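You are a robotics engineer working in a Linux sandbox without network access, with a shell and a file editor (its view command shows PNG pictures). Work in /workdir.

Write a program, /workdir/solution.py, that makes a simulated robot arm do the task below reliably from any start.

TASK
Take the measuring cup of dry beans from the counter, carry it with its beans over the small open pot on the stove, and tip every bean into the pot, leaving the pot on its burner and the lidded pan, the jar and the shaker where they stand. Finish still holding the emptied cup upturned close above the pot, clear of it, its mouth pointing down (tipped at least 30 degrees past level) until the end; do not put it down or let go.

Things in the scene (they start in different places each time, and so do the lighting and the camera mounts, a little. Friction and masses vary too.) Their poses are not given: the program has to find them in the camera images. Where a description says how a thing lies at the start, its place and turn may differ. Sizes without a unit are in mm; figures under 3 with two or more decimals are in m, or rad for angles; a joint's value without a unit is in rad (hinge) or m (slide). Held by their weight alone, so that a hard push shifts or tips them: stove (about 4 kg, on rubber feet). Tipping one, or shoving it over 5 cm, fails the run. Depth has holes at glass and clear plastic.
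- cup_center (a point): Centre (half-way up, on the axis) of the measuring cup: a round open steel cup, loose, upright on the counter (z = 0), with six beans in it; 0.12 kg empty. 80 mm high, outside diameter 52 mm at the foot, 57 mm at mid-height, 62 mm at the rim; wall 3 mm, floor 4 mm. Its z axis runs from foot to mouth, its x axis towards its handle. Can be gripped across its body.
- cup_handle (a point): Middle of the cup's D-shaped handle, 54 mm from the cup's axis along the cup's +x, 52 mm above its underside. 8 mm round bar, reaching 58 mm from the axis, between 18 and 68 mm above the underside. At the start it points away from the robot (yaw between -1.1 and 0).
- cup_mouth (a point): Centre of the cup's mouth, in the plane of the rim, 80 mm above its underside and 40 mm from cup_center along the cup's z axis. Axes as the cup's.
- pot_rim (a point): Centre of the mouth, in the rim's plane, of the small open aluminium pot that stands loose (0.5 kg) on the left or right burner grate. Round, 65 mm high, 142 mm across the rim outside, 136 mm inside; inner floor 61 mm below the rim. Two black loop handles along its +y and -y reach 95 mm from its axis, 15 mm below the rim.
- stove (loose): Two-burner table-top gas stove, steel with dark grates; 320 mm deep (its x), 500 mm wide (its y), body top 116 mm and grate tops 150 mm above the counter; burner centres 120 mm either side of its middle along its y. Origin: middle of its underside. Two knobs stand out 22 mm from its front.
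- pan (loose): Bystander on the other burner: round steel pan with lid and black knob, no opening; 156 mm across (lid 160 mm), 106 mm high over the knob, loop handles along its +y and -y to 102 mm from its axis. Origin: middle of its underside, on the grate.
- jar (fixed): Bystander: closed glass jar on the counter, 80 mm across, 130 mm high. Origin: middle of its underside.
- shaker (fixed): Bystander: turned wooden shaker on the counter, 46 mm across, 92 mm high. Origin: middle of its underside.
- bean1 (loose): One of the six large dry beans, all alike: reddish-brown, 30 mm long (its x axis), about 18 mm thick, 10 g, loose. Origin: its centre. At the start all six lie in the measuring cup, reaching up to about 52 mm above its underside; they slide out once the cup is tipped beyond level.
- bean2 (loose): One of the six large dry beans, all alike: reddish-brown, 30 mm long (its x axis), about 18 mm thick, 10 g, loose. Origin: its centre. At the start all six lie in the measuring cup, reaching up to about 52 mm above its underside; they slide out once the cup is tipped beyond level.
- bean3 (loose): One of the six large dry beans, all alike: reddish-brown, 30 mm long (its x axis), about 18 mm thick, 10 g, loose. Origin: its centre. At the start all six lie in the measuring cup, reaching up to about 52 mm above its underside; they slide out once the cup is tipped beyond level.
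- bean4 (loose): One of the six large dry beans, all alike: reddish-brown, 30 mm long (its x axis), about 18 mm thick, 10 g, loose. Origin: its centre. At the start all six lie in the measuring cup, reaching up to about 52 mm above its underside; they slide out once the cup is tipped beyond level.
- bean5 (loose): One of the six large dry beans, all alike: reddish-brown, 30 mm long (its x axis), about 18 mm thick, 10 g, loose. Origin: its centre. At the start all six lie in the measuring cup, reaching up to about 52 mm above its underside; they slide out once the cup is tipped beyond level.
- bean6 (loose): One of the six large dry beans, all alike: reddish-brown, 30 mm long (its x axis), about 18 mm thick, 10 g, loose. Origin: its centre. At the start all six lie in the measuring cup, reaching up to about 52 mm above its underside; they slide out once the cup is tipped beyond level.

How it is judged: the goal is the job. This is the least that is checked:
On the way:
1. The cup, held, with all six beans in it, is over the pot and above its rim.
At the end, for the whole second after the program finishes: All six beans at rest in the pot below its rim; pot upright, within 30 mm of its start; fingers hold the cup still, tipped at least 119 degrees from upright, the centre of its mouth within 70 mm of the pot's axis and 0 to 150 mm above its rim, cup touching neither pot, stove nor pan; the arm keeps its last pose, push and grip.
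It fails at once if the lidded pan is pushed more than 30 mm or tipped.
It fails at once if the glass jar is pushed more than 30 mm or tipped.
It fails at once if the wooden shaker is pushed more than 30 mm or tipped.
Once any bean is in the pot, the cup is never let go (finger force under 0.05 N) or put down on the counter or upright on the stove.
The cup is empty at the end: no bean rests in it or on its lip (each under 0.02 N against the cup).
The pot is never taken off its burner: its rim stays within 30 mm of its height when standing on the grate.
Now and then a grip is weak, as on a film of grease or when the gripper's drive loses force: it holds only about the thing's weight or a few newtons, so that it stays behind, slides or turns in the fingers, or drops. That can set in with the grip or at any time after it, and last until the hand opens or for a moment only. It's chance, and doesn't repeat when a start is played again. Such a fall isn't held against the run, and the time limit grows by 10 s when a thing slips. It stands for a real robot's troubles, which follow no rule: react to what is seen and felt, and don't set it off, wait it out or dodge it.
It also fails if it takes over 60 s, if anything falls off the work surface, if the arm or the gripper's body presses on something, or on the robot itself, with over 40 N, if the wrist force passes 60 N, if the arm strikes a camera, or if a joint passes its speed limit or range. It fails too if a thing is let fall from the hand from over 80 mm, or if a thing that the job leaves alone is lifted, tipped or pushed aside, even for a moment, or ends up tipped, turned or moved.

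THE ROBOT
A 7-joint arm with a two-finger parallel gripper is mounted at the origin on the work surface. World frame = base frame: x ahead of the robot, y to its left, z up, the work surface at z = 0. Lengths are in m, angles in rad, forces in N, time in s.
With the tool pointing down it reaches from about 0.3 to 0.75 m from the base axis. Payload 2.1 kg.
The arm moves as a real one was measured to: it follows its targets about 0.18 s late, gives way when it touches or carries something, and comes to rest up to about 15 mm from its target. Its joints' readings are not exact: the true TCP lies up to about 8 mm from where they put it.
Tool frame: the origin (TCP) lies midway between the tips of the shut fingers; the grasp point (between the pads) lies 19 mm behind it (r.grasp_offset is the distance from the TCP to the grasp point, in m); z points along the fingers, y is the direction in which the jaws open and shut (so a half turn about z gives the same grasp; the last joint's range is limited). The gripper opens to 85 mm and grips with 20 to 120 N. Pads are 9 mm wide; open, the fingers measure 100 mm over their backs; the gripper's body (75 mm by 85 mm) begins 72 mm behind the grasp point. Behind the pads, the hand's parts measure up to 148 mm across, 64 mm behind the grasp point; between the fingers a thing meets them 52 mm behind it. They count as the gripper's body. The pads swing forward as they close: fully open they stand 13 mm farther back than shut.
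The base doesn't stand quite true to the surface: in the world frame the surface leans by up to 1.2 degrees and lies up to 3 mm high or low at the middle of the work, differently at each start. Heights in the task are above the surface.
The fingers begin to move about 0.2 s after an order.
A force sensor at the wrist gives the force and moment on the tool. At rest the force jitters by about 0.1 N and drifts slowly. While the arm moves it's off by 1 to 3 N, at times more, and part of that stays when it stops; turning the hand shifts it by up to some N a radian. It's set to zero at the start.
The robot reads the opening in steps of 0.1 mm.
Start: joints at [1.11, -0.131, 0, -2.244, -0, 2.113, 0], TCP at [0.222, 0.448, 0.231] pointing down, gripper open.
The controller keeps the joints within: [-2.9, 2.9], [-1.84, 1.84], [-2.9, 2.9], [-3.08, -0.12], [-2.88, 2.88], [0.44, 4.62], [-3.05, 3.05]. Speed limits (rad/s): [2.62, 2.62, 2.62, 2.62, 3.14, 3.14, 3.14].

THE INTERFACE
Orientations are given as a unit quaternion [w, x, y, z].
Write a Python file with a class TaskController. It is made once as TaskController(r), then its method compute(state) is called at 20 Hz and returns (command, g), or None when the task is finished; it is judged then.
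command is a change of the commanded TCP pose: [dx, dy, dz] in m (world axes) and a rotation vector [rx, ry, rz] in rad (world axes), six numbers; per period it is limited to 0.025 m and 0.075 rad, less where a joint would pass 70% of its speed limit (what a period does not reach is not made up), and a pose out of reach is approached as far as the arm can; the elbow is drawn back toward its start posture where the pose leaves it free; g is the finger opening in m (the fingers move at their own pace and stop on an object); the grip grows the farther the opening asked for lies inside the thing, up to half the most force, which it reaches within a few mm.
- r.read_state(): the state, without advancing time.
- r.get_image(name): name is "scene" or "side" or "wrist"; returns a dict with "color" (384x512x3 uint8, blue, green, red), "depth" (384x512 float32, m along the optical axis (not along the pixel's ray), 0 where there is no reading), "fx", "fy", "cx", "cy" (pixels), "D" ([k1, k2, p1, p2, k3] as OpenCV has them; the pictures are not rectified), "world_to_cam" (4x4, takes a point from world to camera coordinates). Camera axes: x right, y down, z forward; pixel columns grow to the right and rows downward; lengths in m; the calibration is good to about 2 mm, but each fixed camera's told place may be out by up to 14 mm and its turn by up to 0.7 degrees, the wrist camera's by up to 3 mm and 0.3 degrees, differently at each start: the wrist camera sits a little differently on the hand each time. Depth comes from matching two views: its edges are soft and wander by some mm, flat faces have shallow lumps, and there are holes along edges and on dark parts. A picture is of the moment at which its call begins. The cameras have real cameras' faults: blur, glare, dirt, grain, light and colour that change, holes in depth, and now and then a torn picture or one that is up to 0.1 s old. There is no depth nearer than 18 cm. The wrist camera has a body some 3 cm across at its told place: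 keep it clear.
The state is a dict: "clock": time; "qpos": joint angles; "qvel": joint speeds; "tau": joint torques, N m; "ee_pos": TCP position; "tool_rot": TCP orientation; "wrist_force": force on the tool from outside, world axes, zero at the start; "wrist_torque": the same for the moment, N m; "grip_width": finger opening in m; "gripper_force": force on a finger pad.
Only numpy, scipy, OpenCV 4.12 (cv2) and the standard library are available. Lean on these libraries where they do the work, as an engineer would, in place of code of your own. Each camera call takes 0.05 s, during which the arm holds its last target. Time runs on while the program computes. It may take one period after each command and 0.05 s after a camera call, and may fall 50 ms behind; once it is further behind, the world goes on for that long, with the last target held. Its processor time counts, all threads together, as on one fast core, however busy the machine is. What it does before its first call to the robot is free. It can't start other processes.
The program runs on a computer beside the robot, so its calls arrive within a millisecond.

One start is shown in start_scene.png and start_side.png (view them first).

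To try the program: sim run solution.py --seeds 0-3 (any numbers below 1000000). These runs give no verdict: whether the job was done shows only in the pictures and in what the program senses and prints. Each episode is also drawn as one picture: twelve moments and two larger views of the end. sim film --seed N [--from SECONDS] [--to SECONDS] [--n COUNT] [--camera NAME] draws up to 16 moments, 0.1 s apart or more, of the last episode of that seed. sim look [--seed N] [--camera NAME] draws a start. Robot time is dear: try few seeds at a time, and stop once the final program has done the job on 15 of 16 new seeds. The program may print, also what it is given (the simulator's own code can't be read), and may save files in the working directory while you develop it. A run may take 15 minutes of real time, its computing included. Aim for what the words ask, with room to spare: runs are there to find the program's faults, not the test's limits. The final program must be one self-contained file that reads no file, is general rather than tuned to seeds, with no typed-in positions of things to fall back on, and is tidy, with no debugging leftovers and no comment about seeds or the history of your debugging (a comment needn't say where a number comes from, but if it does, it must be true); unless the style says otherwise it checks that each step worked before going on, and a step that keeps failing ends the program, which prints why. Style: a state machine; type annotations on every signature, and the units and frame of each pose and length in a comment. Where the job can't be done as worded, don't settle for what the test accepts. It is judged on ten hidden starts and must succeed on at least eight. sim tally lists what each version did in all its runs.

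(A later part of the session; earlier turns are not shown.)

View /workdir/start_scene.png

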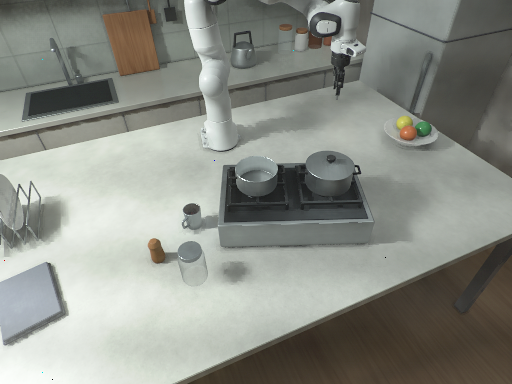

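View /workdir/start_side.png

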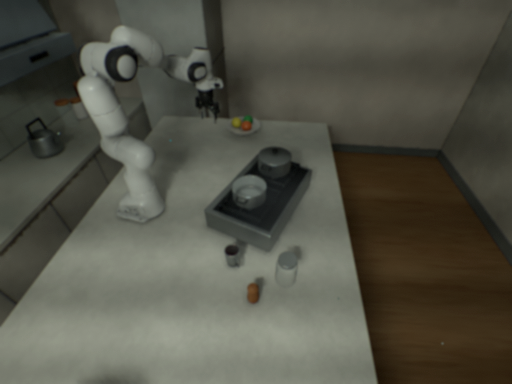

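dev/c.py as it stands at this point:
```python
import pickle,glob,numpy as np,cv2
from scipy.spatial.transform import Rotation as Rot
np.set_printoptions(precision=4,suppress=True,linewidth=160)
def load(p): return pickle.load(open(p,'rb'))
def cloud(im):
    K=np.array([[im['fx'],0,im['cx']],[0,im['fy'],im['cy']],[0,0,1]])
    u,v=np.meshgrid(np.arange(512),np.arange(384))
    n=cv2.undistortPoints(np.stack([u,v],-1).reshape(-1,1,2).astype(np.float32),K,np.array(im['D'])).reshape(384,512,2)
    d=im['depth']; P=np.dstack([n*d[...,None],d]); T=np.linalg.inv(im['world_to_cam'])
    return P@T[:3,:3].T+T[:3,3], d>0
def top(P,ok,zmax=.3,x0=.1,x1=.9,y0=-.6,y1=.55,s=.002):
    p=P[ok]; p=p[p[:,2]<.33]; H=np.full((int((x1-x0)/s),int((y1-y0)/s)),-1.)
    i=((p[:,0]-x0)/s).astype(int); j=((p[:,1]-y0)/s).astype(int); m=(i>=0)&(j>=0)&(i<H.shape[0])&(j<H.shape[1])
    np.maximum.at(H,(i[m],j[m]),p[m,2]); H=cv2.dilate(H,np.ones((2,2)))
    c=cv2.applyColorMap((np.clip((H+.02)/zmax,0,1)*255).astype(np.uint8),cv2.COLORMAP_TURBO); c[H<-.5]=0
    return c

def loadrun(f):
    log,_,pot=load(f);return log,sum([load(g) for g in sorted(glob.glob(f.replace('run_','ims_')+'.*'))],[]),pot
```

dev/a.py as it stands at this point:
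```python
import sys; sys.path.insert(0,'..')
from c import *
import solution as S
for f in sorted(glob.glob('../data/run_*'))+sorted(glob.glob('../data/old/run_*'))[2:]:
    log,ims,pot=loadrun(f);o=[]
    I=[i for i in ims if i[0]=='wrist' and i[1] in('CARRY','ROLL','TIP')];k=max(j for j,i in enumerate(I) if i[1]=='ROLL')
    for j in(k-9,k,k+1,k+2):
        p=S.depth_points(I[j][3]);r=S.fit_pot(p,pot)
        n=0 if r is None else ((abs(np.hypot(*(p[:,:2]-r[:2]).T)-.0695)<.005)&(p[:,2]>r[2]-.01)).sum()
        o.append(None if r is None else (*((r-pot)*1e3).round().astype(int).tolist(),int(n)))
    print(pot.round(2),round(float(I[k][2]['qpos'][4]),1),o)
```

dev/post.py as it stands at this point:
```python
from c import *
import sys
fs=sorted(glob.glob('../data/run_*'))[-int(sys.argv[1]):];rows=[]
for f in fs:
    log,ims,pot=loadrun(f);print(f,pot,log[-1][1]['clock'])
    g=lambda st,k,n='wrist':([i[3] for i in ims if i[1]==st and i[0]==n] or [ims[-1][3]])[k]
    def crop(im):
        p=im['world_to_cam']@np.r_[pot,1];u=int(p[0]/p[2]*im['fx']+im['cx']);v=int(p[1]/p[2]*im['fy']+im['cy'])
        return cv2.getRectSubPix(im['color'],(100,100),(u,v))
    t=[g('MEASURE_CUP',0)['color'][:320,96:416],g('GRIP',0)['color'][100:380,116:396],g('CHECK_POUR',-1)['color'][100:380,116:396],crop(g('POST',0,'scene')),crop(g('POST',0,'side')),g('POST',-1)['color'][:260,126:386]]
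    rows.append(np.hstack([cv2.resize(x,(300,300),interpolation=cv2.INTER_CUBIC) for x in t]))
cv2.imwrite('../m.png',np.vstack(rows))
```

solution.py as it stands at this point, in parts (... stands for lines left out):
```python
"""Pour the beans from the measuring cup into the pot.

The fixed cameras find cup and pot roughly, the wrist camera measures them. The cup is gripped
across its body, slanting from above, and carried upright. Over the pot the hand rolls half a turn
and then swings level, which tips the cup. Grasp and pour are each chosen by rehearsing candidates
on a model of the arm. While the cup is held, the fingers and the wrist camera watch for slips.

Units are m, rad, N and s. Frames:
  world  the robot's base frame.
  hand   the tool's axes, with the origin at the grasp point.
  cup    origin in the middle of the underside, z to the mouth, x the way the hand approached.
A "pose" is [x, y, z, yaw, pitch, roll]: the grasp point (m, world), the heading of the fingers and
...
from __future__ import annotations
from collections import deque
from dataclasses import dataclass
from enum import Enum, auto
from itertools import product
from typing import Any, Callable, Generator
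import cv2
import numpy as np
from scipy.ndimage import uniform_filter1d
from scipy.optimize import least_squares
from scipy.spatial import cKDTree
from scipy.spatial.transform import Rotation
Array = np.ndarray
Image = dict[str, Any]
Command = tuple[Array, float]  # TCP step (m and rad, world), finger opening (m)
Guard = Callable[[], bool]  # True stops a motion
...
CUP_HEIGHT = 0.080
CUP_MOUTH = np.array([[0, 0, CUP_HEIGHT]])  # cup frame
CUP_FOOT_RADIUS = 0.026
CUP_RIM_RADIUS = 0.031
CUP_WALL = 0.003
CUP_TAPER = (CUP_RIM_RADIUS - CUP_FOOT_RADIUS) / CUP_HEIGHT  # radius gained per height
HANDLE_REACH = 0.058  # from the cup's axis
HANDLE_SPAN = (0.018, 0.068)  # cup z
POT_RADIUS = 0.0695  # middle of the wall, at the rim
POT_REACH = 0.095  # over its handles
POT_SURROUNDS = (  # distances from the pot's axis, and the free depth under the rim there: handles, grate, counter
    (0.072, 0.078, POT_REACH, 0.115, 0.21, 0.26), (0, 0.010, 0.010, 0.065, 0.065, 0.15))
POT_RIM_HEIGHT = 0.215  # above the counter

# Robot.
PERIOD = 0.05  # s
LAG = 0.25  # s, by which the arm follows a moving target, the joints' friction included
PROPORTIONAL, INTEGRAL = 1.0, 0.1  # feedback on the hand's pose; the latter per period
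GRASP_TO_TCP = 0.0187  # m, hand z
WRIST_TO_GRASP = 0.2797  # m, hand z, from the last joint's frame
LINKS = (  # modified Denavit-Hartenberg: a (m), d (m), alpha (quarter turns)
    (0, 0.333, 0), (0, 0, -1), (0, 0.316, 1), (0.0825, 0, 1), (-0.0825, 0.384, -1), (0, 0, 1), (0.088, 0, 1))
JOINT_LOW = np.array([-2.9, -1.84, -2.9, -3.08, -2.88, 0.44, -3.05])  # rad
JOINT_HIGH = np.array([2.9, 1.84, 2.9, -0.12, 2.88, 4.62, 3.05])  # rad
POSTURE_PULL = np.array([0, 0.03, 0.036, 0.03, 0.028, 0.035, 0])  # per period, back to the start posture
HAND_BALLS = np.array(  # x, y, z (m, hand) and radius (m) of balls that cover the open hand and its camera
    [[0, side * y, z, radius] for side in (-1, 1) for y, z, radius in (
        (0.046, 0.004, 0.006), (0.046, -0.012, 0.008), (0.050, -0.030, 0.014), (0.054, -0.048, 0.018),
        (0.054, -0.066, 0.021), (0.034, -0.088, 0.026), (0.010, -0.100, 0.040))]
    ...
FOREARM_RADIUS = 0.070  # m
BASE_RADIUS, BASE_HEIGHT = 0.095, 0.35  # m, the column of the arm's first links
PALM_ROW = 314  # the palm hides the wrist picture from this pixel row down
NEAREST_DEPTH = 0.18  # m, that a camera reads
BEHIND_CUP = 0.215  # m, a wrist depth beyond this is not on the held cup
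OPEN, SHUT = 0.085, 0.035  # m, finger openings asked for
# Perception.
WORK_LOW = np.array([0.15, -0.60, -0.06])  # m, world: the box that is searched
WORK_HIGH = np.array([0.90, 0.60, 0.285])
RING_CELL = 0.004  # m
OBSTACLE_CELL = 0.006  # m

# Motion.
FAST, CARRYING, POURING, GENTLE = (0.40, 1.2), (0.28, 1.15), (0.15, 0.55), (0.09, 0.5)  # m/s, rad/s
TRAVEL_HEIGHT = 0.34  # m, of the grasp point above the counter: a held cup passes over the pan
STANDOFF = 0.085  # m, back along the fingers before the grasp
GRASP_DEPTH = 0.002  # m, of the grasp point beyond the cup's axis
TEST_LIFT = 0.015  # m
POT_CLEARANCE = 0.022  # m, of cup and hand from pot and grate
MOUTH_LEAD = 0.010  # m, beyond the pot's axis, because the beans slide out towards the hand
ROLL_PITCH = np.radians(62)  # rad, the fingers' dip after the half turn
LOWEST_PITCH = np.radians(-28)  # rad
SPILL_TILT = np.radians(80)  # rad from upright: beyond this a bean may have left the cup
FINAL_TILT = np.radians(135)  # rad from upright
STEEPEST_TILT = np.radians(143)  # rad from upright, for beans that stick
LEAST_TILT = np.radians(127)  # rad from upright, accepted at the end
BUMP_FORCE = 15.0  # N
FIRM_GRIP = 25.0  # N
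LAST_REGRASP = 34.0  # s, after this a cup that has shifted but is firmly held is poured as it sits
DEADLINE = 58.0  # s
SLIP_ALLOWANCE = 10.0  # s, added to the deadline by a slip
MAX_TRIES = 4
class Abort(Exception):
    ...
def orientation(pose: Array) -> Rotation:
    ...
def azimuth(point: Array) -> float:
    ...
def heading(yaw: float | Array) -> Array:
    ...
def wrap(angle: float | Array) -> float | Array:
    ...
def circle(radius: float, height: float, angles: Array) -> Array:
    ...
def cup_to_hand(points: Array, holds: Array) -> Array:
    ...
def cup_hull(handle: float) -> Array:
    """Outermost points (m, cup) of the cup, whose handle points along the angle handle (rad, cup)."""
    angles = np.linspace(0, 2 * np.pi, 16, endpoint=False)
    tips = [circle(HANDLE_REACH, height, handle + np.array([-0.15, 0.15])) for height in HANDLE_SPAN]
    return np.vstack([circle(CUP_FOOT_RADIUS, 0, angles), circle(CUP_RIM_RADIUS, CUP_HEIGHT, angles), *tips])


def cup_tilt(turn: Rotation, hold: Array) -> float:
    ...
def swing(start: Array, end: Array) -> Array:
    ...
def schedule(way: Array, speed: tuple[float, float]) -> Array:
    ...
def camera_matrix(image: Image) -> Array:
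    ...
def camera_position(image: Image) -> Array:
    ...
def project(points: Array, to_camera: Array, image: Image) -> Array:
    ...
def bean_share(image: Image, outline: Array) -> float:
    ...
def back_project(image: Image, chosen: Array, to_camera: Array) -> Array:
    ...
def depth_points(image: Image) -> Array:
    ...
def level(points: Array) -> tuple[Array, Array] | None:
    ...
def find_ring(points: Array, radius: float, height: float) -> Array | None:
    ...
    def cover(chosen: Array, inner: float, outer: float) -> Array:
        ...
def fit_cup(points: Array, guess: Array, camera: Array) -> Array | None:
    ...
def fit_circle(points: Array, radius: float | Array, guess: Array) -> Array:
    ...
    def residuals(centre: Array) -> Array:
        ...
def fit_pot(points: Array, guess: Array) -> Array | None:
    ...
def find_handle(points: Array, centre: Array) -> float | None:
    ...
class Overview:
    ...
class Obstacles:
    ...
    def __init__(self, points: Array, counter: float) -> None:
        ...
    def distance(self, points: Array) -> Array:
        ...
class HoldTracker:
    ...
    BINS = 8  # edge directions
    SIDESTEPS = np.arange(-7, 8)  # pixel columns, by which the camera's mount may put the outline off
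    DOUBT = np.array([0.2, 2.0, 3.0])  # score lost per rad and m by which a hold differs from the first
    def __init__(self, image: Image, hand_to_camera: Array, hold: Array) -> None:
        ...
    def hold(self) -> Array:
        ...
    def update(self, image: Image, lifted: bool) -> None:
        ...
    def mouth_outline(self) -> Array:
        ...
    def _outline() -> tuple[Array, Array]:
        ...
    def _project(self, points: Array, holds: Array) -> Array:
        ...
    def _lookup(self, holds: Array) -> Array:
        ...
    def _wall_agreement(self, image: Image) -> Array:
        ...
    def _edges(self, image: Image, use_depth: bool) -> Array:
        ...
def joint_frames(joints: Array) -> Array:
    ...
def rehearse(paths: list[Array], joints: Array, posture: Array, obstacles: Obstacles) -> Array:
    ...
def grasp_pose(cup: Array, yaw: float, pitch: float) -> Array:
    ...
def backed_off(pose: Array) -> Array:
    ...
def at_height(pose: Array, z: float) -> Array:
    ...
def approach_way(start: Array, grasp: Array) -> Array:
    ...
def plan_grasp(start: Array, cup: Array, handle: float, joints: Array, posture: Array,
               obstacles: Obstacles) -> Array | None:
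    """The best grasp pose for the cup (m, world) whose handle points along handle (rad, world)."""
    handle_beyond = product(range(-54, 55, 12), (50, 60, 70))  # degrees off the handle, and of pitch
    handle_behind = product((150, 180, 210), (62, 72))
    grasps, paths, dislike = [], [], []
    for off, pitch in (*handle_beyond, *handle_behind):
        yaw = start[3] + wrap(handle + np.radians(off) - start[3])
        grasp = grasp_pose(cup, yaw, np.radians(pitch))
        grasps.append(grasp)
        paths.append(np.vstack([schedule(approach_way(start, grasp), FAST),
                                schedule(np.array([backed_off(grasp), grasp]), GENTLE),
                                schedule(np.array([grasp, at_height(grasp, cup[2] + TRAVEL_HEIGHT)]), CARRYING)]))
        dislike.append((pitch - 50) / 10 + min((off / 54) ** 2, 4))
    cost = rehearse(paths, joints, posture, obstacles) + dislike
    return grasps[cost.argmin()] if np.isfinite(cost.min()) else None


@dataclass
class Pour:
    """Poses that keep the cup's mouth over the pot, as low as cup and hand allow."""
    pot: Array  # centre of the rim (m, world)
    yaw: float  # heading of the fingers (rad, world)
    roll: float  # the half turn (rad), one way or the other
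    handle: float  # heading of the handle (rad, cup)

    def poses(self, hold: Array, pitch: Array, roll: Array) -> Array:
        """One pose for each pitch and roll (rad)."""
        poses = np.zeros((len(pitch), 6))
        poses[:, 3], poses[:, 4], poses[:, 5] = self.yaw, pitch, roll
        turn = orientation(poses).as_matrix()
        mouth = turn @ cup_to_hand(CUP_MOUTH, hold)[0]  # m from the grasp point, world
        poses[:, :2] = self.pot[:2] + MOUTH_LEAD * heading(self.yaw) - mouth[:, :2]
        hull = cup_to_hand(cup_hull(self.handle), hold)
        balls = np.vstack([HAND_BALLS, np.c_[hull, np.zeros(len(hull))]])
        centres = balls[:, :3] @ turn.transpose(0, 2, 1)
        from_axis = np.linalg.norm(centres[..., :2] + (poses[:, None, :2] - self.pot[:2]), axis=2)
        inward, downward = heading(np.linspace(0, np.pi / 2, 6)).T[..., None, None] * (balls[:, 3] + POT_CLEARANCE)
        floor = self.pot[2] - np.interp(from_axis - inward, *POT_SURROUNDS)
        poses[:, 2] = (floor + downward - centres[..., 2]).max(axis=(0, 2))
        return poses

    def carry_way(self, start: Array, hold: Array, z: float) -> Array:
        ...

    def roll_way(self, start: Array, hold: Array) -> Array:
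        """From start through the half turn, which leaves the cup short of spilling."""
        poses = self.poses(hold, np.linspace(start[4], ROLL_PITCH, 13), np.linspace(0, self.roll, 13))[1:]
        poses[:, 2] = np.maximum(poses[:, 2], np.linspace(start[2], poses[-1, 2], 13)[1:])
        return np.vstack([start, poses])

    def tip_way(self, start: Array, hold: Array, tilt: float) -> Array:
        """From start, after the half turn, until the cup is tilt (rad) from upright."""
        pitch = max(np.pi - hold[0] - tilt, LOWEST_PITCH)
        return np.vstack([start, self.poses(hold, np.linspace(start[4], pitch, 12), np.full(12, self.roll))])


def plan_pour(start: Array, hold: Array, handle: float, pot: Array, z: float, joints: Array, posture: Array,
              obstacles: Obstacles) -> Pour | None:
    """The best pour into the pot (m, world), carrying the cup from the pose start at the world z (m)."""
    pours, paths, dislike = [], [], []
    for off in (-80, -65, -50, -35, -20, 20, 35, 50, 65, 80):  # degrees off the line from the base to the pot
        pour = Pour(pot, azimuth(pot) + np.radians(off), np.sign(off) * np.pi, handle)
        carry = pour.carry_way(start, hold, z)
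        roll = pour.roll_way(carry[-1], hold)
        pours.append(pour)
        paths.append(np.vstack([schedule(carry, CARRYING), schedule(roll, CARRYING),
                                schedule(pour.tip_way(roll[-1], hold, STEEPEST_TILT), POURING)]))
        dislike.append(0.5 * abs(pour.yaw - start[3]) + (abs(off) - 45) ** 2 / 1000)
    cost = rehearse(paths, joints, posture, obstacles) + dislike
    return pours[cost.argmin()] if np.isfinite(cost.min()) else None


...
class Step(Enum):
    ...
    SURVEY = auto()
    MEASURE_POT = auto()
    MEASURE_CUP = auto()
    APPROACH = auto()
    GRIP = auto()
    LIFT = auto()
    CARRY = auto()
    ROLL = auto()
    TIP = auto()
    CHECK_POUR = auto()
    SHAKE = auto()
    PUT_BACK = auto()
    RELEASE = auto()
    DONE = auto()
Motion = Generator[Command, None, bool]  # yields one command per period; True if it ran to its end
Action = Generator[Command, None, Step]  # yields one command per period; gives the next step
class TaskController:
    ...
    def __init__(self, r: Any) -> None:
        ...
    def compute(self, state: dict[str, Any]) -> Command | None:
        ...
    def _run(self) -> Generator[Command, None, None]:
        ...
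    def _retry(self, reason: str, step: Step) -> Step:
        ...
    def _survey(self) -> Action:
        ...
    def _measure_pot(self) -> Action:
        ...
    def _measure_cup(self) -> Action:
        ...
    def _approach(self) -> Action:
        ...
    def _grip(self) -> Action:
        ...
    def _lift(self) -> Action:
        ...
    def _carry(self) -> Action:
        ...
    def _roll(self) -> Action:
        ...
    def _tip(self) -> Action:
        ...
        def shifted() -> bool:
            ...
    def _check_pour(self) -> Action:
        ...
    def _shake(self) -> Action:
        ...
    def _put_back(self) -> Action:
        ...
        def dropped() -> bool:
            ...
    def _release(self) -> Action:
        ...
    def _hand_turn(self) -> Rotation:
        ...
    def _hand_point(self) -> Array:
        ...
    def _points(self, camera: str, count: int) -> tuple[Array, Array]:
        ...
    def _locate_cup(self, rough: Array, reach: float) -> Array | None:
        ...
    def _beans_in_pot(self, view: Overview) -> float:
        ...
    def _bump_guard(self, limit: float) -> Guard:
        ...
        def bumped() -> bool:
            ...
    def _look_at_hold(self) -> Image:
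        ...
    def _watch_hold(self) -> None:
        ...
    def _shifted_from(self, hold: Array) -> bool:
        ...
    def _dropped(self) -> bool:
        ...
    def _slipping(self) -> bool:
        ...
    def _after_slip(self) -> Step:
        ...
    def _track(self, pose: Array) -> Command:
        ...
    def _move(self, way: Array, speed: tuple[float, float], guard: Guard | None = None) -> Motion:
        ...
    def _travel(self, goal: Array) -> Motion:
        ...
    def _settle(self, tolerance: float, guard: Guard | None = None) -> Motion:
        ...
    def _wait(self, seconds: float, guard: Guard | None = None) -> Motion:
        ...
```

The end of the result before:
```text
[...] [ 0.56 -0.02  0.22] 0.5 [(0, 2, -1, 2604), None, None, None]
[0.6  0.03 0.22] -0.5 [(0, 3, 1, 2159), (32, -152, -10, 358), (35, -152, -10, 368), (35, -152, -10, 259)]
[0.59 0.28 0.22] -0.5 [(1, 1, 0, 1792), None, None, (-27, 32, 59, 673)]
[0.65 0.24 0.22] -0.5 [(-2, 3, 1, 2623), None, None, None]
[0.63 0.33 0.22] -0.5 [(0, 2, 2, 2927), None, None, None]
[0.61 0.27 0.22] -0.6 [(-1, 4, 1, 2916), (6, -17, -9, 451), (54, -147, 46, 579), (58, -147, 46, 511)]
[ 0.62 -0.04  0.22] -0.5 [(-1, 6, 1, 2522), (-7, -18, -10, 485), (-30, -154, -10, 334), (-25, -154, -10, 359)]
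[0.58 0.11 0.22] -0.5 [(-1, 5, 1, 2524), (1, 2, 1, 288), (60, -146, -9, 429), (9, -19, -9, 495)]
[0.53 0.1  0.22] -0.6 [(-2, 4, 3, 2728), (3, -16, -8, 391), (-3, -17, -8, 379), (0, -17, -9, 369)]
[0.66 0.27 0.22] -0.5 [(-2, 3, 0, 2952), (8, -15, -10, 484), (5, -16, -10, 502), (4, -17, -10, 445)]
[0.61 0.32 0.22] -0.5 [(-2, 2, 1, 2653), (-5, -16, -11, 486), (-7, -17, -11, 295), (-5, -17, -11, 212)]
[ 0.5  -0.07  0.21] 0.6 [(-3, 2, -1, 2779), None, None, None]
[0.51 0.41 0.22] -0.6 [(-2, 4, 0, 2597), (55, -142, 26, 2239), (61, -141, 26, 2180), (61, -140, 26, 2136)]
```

```bash
cd /workdir; python3 - <<'E'
s=open('solution.py').read()
def rep(a,b):
    global s
    assert s.count(a)==1,(a,s.count(a)); s=s.replace(a,b)
rep("""POT_SURROUNDS = (  # distances from the pot's axis, and the free depth under the rim there: handles, grate, counter
    (0.072, 0.078, POT_REACH, 0.115, 0.21, 0.26), (0, 0.010, 0.010, 0.065, 0.065, 0.15))
""","""POT_PROFILE = (  # distances from the pot's axis and the depth under the rim that counts as free there:
    (0.055, 0.066, 0.072, 0.078, POT_REACH, 0.115, 0.21, 0.26),  # mouth, rim, handles, grate, counter
    (0.015, 0, 0, 0.010, 0.010, 0.065, 0.065, 0.15))
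""")
rep("MOUTH_LEAD = 0.010  # m, beyond the pot's axis, because the beans slide out towards the hand\n","")
rep("POT_CLEARANCE = 0.022  # m, of cup and hand from pot and grate","POT_CLEARANCE = 0.020  # m, of cup and hand from the pot's profile")
rep("(0.15, 0.55)","(0.15, 0.36)")
rep("SPILL_TILT =","SLIDE_TILTS = np.radians([97, 105, 113])  # rad from upright, about where the beans slide out\nSPILL_TILT =")
rep("""    tips = [circle(HANDLE_REACH, height, handle + np.array([-0.15, 0.15])) for height in HANDLE_SPAN]
    return np.vstack([circle(CUP_FOOT_RADIUS, 0, angles), circle(CUP_RIM_RADIUS, CUP_HEIGHT, angles), *tips])""",
"""    wall = [circle(CUP_FOOT_RADIUS + CUP_TAPER * height, height, angles) for height in np.linspace(0, CUP_HEIGHT, 7)]
    bar = [circle(reach, height, handle + np.array([-0.08, 0.08]))
           for reach in (0.045, HANDLE_REACH) for height in np.linspace(*HANDLE_SPAN, 5)]
    return np.vstack(wall + bar)""")
rep("dislike.append((pitch - 50) / 10 + min((off / 54) ** 2, 4))","""in_the_way = max(36 - abs(off), 0) / 6  # a handle straight ahead would hang under the lip while pouring
        dislike.append((pitch - 50) / 7 + min((off / 60) ** 2, 6) + in_the_way)""")
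rep("""    handle: float  # heading of the handle (rad, cup)
""","""    handle: float  # heading of the handle (rad, cup)
    lip: float  # heading of the part of the lip that the beans go over (rad, cup)
""")
rep("self.pot[:2] + MOUTH_LEAD * heading(self.yaw) - mouth[:, :2]","self.pot[:2] - mouth[:, :2]")
rep("heading(np.linspace(0, np.pi / 2, 6)).T","heading(np.linspace(0, np.pi, 13)).T")
rep("*POT_SURROUNDS","*POT_PROFILE")
a=s.index("    def tip_way(");b=s.index("def plan_pour(")
s=s[:a]+'''    def tipped(self, hold: Array, tilts: Array) -> Array:
        """One pose after the half turn for each tilt (rad from upright) of the cup."""
        lip = self.lip * np.interp(tilts, (SPILL_TILT - 0.2, SLIDE_TILTS[0]), (0, 1))
        down = np.c_[np.sin(tilts)[:, None] * heading(lip), -np.cos(tilts)]  # unit vectors, cup
        x, y, z = cup_to_hand(down, hold * [1, 0, 0]).T
        return self.poses(hold, np.maximum(np.arcsin(z), LOWEST_PITCH), self.roll + np.arctan2(-y, x))

    def tip_way(self, start: Array, hold: Array, tilt: float) -> Array:
        """From start, after the half turn, until the cup is tilt (rad) from upright."""
        tilts = np.linspace(cup_tilt(orientation(start), hold), tilt, 16)[1:]
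        return np.vstack([start, self.tipped(hold, tilts)])

    def lip_height(self, hold: Array) -> float:
        """The most that the lip stands above the pot's rim (m) while the beans slide out."""
        poses = self.tipped(hold, SLIDE_TILTS)
        lip = cup_to_hand(circle(CUP_RIM_RADIUS, CUP_HEIGHT, np.array([self.lip])), hold)[0]
        return float((poses[:, 2] + orientation(poses).apply(lip)[:, 2]).max() - self.pot[2])


'''+s[b:]
rep("""    pours, paths, dislike = [], [], []
    for off in (-80, -65, -50, -35, -20, 20, 35, 50, 65, 80):  # degrees off the line from the base to the pot
        pour = Pour(pot, azimuth(pot) + np.radians(off), np.sign(off) * np.pi, handle)
""","""    lips = np.radians([-40, -30, -20, -10, 0, 10, 20, 30, 40])  # rad, cup: the lowest pour is wanted
    lip = lips[np.argmin([Pour(pot, 0, np.pi, handle, lip).lip_height(hold) + 0.005 * abs(lip) for lip in lips])]
    pours, paths, dislike = [], [], []
    for off in (-80, -65, -50, -35, -20, 20, 35, 50, 65, 80):  # degrees off the line from the base to the pot
        pour = Pour(pot, azimuth(pot) + np.radians(off), np.sign(off) * np.pi, handle, lip)
""")
rep("""and then swings level, which tips the cup. Grasp and pour are each chosen by rehearsing candidates
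on a model of the arm. While the cup is held, the fingers and the wrist camera watch for slips.""","""and then swings level, which tips the cup with its lip close to the plane of the pot's rim. Grasp and
pour are each chosen by rehearsing candidates on a model of the arm. While the cup is held, the
fingers and the wrist camera watch for slips.""")
open('solution.py','w').write(s)
E
awk 'length>120{print FILENAME":"NR}' solution.py
cd dev; cat > a.py <<'E'
import sys; sys.path.insert(0,'..')
from c import *
import solution as S
from scipy.spatial import cKDTree
a=np.linspace(0,6.283,300);rim=cKDTree(np.vstack([S.circle(r,0,a) for r in(.068,.071)]))
for p in(50,60,70):
  for hd in(6,18,30,42,54,-42,180):
    h=np.array([np.radians(p),.052,0.002]);lips=np.radians(np.arange(-40,41,10));L=[S.Pour(np.zeros(3),0,np.pi,np.radians(hd),l).lip_height(h) for l in lips];l=lips[np.argmin(L+.005*abs(lips))]
    po=S.Pour(np.zeros(3),0,np.pi,np.radians(hd),l);T=np.radians([80,90,97,105,113,120,127,135]);w=po.tipped(h,T);R=S.orientation(w)
    lip=w[:,:3]+R.apply(S.cup_to_hand(S.circle(.031,.08,np.array([l])),h)[0])
    H=S.cup_to_hand(S.cup_hull(np.radians(hd)),h);path=S.schedule(po.tip_way(po.poses(h,np.array([S.ROLL_PITCH]),np.array([np.pi]))[0],h,S.FINAL_TILT),S.POURING)
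    cl=min(rim.query(x[:3]+S.orientation(x).apply(H))[0].min() for x in path);ch=min((rim.query(x[:3]+S.orientation(x).apply(S.HAND_BALLS[:,:3]))[0]-S.HAND_BALLS[:,3]).min() for x in path)
    print(p,hd,'lip',np.degrees(l).round(),(lip[:,2]*1e3).round(),'tilt',np.degrees([S.cup_tilt(R[i],h) for i in(3,7)]).round(),'clear',round(cl*1e3),round(ch*1e3),'T',len(path)/20)
E
python3 a.py; OMP_NUM_THREADS=1 python3 mc.py 3 150 > mc.txt; grep NO mc.txt; awk '{print "off",($6<0?-$6:$6),"p",$10}' mc.txt | sort | uniq -c; head -8 mc.txt; awk '{print $12, $(NF-7)}' mc.txt | sort -n | head -4; grep -o "m [0-9.-]* T" mc.txt | sort | head -3
```

```text
50 6 lip -40.0 [52. 39. 26. 22. 20. 25. 30. 39.] tilt [105. 135.] clear 20 19 T 5.15
50 18 lip -40.0 [50. 31. 18. 17. 20. 25. 30. 39.] tilt [105. 135.] clear 20 18 T 5.15
50 30 lip -30.0 [46. 28. 17. 13. 11. 13. 21. 33.] tilt [105. 135.] clear 19 18 T 4.65
50 42 lip -30.0 [39. 18. 10.  7.  9. 13. 21. 33.] tilt [105. 135.] clear 19 17 T 4.65
50 54 lip -20.0 [31. 16.  8.  5.  5.  5. 15. 29.] tilt [105. 135.] clear 20 18 T 4.2
50 -42 lip 30.0 [39. 18. 10.  7.  9. 13. 21. 33.] tilt [105. 135.] clear 19 17 T 4.65
50 180 lip 0.0 [28. 16.  8.  5.  5.  5.  7. 24.] tilt [105. 135.] clear 20 17 T 3.65
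60 6 lip -30.0 [52. 42. 32. 26. 22. 26. 34. 53.] tilt [105. 135.] clear 19 17 T 4.95
60 18 lip -30.0 [51. 36. 25. 20. 21. 26. 34. 53.] tilt [105. 135.] clear 20 17 T 4.95
60 30 lip -30.0 [46. 28. 17. 15. 21. 26. 34. 53.] tilt [105. 135.] clear 20 17 T 4.95
60 42 lip -20.0 [41. 24. 15. 11. 11. 17. 30. 49.] tilt [105. 135.] clear 20 15 T 4.55
60 54 lip -20.0 [31. 16.  8.  5. 11. 17. 30. 49.] tilt [105. 135.] clear 19 15 T 4.55
60 -42 lip 20.0 [41. 24. 15. 11. 11. 17. 30. 49.] tilt [105. 135.] clear 20 15 T 4.55
60 180 lip 0.0 [28. 16.  8.  5.  5. 12. 27. 47.] tilt [105. 135.] clear 19 16 T 4.15
70 6 lip -30.0 [52. 42. 32. 26. 31. 41. 57. 96.] tilt [105. 135.] clear 19 18 T 5.3
70 18 lip -20.0 [51. 40. 31. 25. 23. 38. 53. 87.] tilt [105. 135.] clear 19 16 T 4.95
70 30 lip -20.0 [48. 33. 24. 19. 23. 38. 53. 87.] tilt [105. 135.] clear 19 16 T 4.95
70 42 lip -10.0 [43. 29. 22. 18. 21. 36. 52. 81.] tilt [105. 135.] clear 20 16 T 4.75
70 54 lip 0.0 [37. 27. 21. 17. 20. 36. 51. 80.] tilt [105. 135.] clear 20 18 T 4.65
70 -42 lip 10.0 [43. 29. 22. 18. 21. 36. 52. 81.] tilt [105. 135.] clear 20 16 T 4.75
70 180 lip 0.0 [28. 16.  8.  9. 20. 36. 51. 80.] tilt [105. 135.] clear 20 17 T 4.65
Traceback (most recent call last):
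  File "/workdir/dev/mc.py", line 30, in <module>
    hold=np.array([gr[4],gr[2],0,0]);t=time.time();po=S.plan_pour(gr,hold,hd-gr[3],pot,.34,q,k.Q0,ob);t2=time.time()-t
                                                      ~~~~~~~~~~~^^^^^^^^^^^^^^^^^^^^^^^^^^^^^^^^^^^^
  File "/workdir/dev/../solution.py", line 593, in plan_pour
    lip = lips[np.argmin([Pour(pot, 0, np.pi, handle, lip).lip_height(hold) + 0.005 * abs(lip) for lip in lips])]
                          ~~~~~~~~~~~~~~~~~~~~~~~~~~~~~~~~~~~~~~~~~~~^^^^^^
  File "/workdir/dev/../solution.py", line 584, in lip_height
    poses = self.tipped(hold, SLIDE_TILTS)
  File "/workdir/dev/../solution.py", line 574, in tipped
    x, y, z = cup_to_hand(down, hold * [1, 0, 0]).T
                                ~~~~~^~~~~~~~~~~
ValueError: operands could not be broadcast together with shapes (4,) (3,)
```

```bash
cd /workdir/dev; sed -i 's/gr\[2\],0,0\]/gr[2],0]/' mc.py; OMP_NUM_THREADS=1 python3 mc.py 3 150 > mc.txt; grep NO mc.txt; awk '{print "off",($6<0?-$6:$6),"p",$10}' mc.txt | sort | uniq -c; head -3 mc.txt; awk '{print $12}' mc.txt | sort -n | head -4; grep -o "m [0-9.-]* T" mc.txt | sort | head -3
cd ..; mv data/run_* data/ims_* data/old/; cat solution.py dev/tail.py > dev/d.py; sim run dev/d.py --seeds 101-104 | grep -Ev "SURVEY $|MEASURE_POT|drawn"; cd dev; python3 post.py 4; sim tally | tail -1
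```

View /workdir/m.png

```text
      4 off 150 p 62
      1 off 18 p 70
      3 off 30 p 50
     88 off 42 p 50
      7 off 42 p 60
      3 off 42 p 70
     37 off 54 p 50
      6 off 54 p 60
      1 off 54 p 70
cup r0.61 gap 0.161 off 42 d 42 p 50 m 0.66 cl 0.041 q5 1.6 t 0.07 0.12 | pot r0.53 side -1 d 35 m 0.38 T 10.6 [0.069 0.054 0.046 0.059]
cup r0.43 gap 0.190 off -54 d -69 p 60 m 0.42 cl 0.035 q5 -1.1 t 0.09 0.17 | pot r0.62 side 1 d -50 m 0.43 T 11.3 [0.065 0.057 0.041 0.058]
cup r0.44 gap 0.156 off 54 d 77 p 50 m 0.39 cl 0.041 q5 0.2 t 0.06 0.14 | pot r0.54 side 1 d 35 m 0.42 T 10.9 [0.066 0.049 0.042 0.049]
0.13
0.19
0.19
0.19
m 0.19 T
m 0.23 T
m 0.26 T
seed 101: ran (32.52 s, 0.28 s of it while the program computed)
  peaks (forces smoothed over 0.04 s; joint_speed as a share of its limit): {'wrist_N': 6.54, 'joint_speed': 0.62}
  printed:
    5.7 MEASURE_CUP [ 0.481 -0.383  0.002] handle -0.68 off -42 p 50
    10.5 APPROACH [ 0.489 -0.377  0.003] q [-0.436  0.423 -0.135 -2.184 -1.47   2.679  2.211]
    11.2 GRIP [ 0.871  0.051 -0.003] w 57.2 f 65 sh [0. 0. 0.] side 0
    12.2 LIFT  w 57.2 f 65 sh [0. 4. 6.] side -1
    17.0 CARRY  w 57.2 f 65 sh [0. 4. 6.] side -1
    20.8 ROLL  w 57.2 f 65 sh [3. 0. 0.] side -1
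    27.1 TIP  w 57.1 f 63 sh [3. 2. 4.] side 0 q [ 1.123  0.442 -0.281 -2.118 -1.891  1.671 -0.899]
    done: cup tipped 135 degrees, its mouth 62 mm above the rim and 5 mm off the pot's axis; beans seen in the pot, none in the cup
    28.7 CHECK_POUR  w 57.1 f 63 sh [3. 2. 4.] side 0
    pot share [0.072, 0.015]
    /workdir/data/run_1799222268.47.pkl
seed 102: ran (33.36 s, 0.26 s of it while the program computed)
  peaks (forces smoothed over 0.04 s; joint_speed as a share of its limit): {'wrist_N': 7.02, 'joint_speed': 0.66}
  printed:
    4.9 MEASURE_CUP [ 0.587 -0.155 -0.005] handle 0.10 off 42 p 50
    11.0 APPROACH [ 0.587 -0.144 -0.009] q [-0.557  0.482  0.146 -2.115  1.154  2.479 -2.258]
    11.7 GRIP [ 0.867  0.051 -0.003] w 56.5 f 64 sh [0. 0. 0.] side 0
    12.7 LIFT  w 56.5 f 64 sh [0. 0. 4.] side 0
    16.5 CARRY  w 56.5 f 64 sh [0. 0. 4.] side 0
    20.3 ROLL  w 56.5 f 64 sh [0. 0. 4.] side 0
    24.2 TIP  w 56.1 f 63 sh [ 6. -4.  2.] side 0 q [ 0.676  0.219  0.001 -2.158 -2.01   2.302 -0.2  ]
    27.0 TIP  w 56.1 f 63 sh [ 6. -4.  2.] side 0 q [ 0.98   0.384 -0.21  -2.205 -2.263  1.744 -0.009]
    done: cup tipped 135 degrees, its mouth 64 mm above the rim and 1 mm off the pot's axis; beans seen in the pot, none in the cup
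    29.5 CHECK_POUR  w 56.1 f 63 sh [ 6. -4.  2.] side 0
    pot share [0.119, 0.039]
    /workdir/data/run_1799222260.59.pkl
seed 103: ran (31.46 s, 0.21 s of it while the program computed)
  peaks (forces smoothed over 0.04 s; joint_speed as a share of its limit): {'wrist_N': 8.6, 'joint_speed': 0.5}
  printed:
    4.5 MEASURE_CUP [ 0.399 -0.245 -0.006] handle -1.05 off -42 p 70
    8.8 APPROACH [ 0.402 -0.241 -0.004] q [-0.507  0.163  0.045 -2.52  -0.784  2.644  2.021]
    9.5 GRIP [ 1.217  0.053 -0.003] w 59.7 f 64 sh [0. 0. 0.] side 0
    10.5 LIFT  w 59.7 f 64 sh [0. 2. 0.] side 1
    13.6 CARRY  w 59.7 f 64 sh [0. 2. 0.] side 1
    17.4 ROLL  w 59.7 f 64 sh [0. 2. 0.] side 2
    23.7 TIP  w 59.2 f 63 sh [3. 2. 2.] side 2 q [ 0.681  0.332 -0.191 -2.384 -1.956  1.32  -0.557]
    done: cup tipped 132 degrees, its mouth 108 mm above the rim and 0 mm off the pot's axis; beans seen in the pot, none in the cup
    27.4 CHECK_POUR  w 59.2 f 63 sh [3. 2. 2.] side 2
    pot share [0.136, 0.141]
    /workdir/data/run_1799222259.78.pkl
seed 104: ran (28.68 s, 0.28 s of it while the program computed)
  peaks (forces smoothed over 0.04 s; joint_speed as a share of its limit): {'wrist_N': 9.21, 'joint_speed': 0.62}
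  printed:
    4.5 MEASURE_CUP [ 0.449 -0.288 -0.001] handle -0.37 off 42 p 50
    8.9 APPROACH [ 0.452 -0.281 -0.002] q [ 1.213 -0.705 -1.989 -2.519  0.464  3.044 -1.782]
    9.6 GRIP [ 0.87   0.052 -0.003] w 56.9 f 65 sh [0. 0. 0.] side 0
    10.6 LIFT  w 56.9 f 65 sh [ 0. -2.  4.] side -2
    13.7 CARRY  w 56.9 f 65 sh [ 0. -2.  4.] side -2
    17.5 ROLL  w 56.9 f 65 sh [ 0. -2.  4.] side -1
    23.7 TIP  w 56.6 f 63 sh [0. 0. 8.] side -1 q [-0.249  0.127 -0.075 -2.546  2.172  1.678  0.759]
    done: cup tipped 135 degrees, its mouth 53 mm above the rim and 5 mm off the pot's axis; beans seen in the pot, none in the cup
    24.9 CHECK_POUR  w 56.6 f 63 sh [0. 0. 8.] side -1
    pot share [0.134, 0.0]
    /workdir/data/run_1799222250.51.pkl
4 run
../data/run_1799222250.51.pkl [0.5791 0.0265 0.2172] 27.2833
../data/run_1799222259.78.pkl [0.5723 0.0244 0.2132] 30.0583
../data/run_1799222260.59.pkl [0.603  0.3431 0.2164] 31.9583
../data/run_1799222268.47.pkl [0.5812 0.3102 0.2154] 31.125
The program as it stands hasn't run.
```

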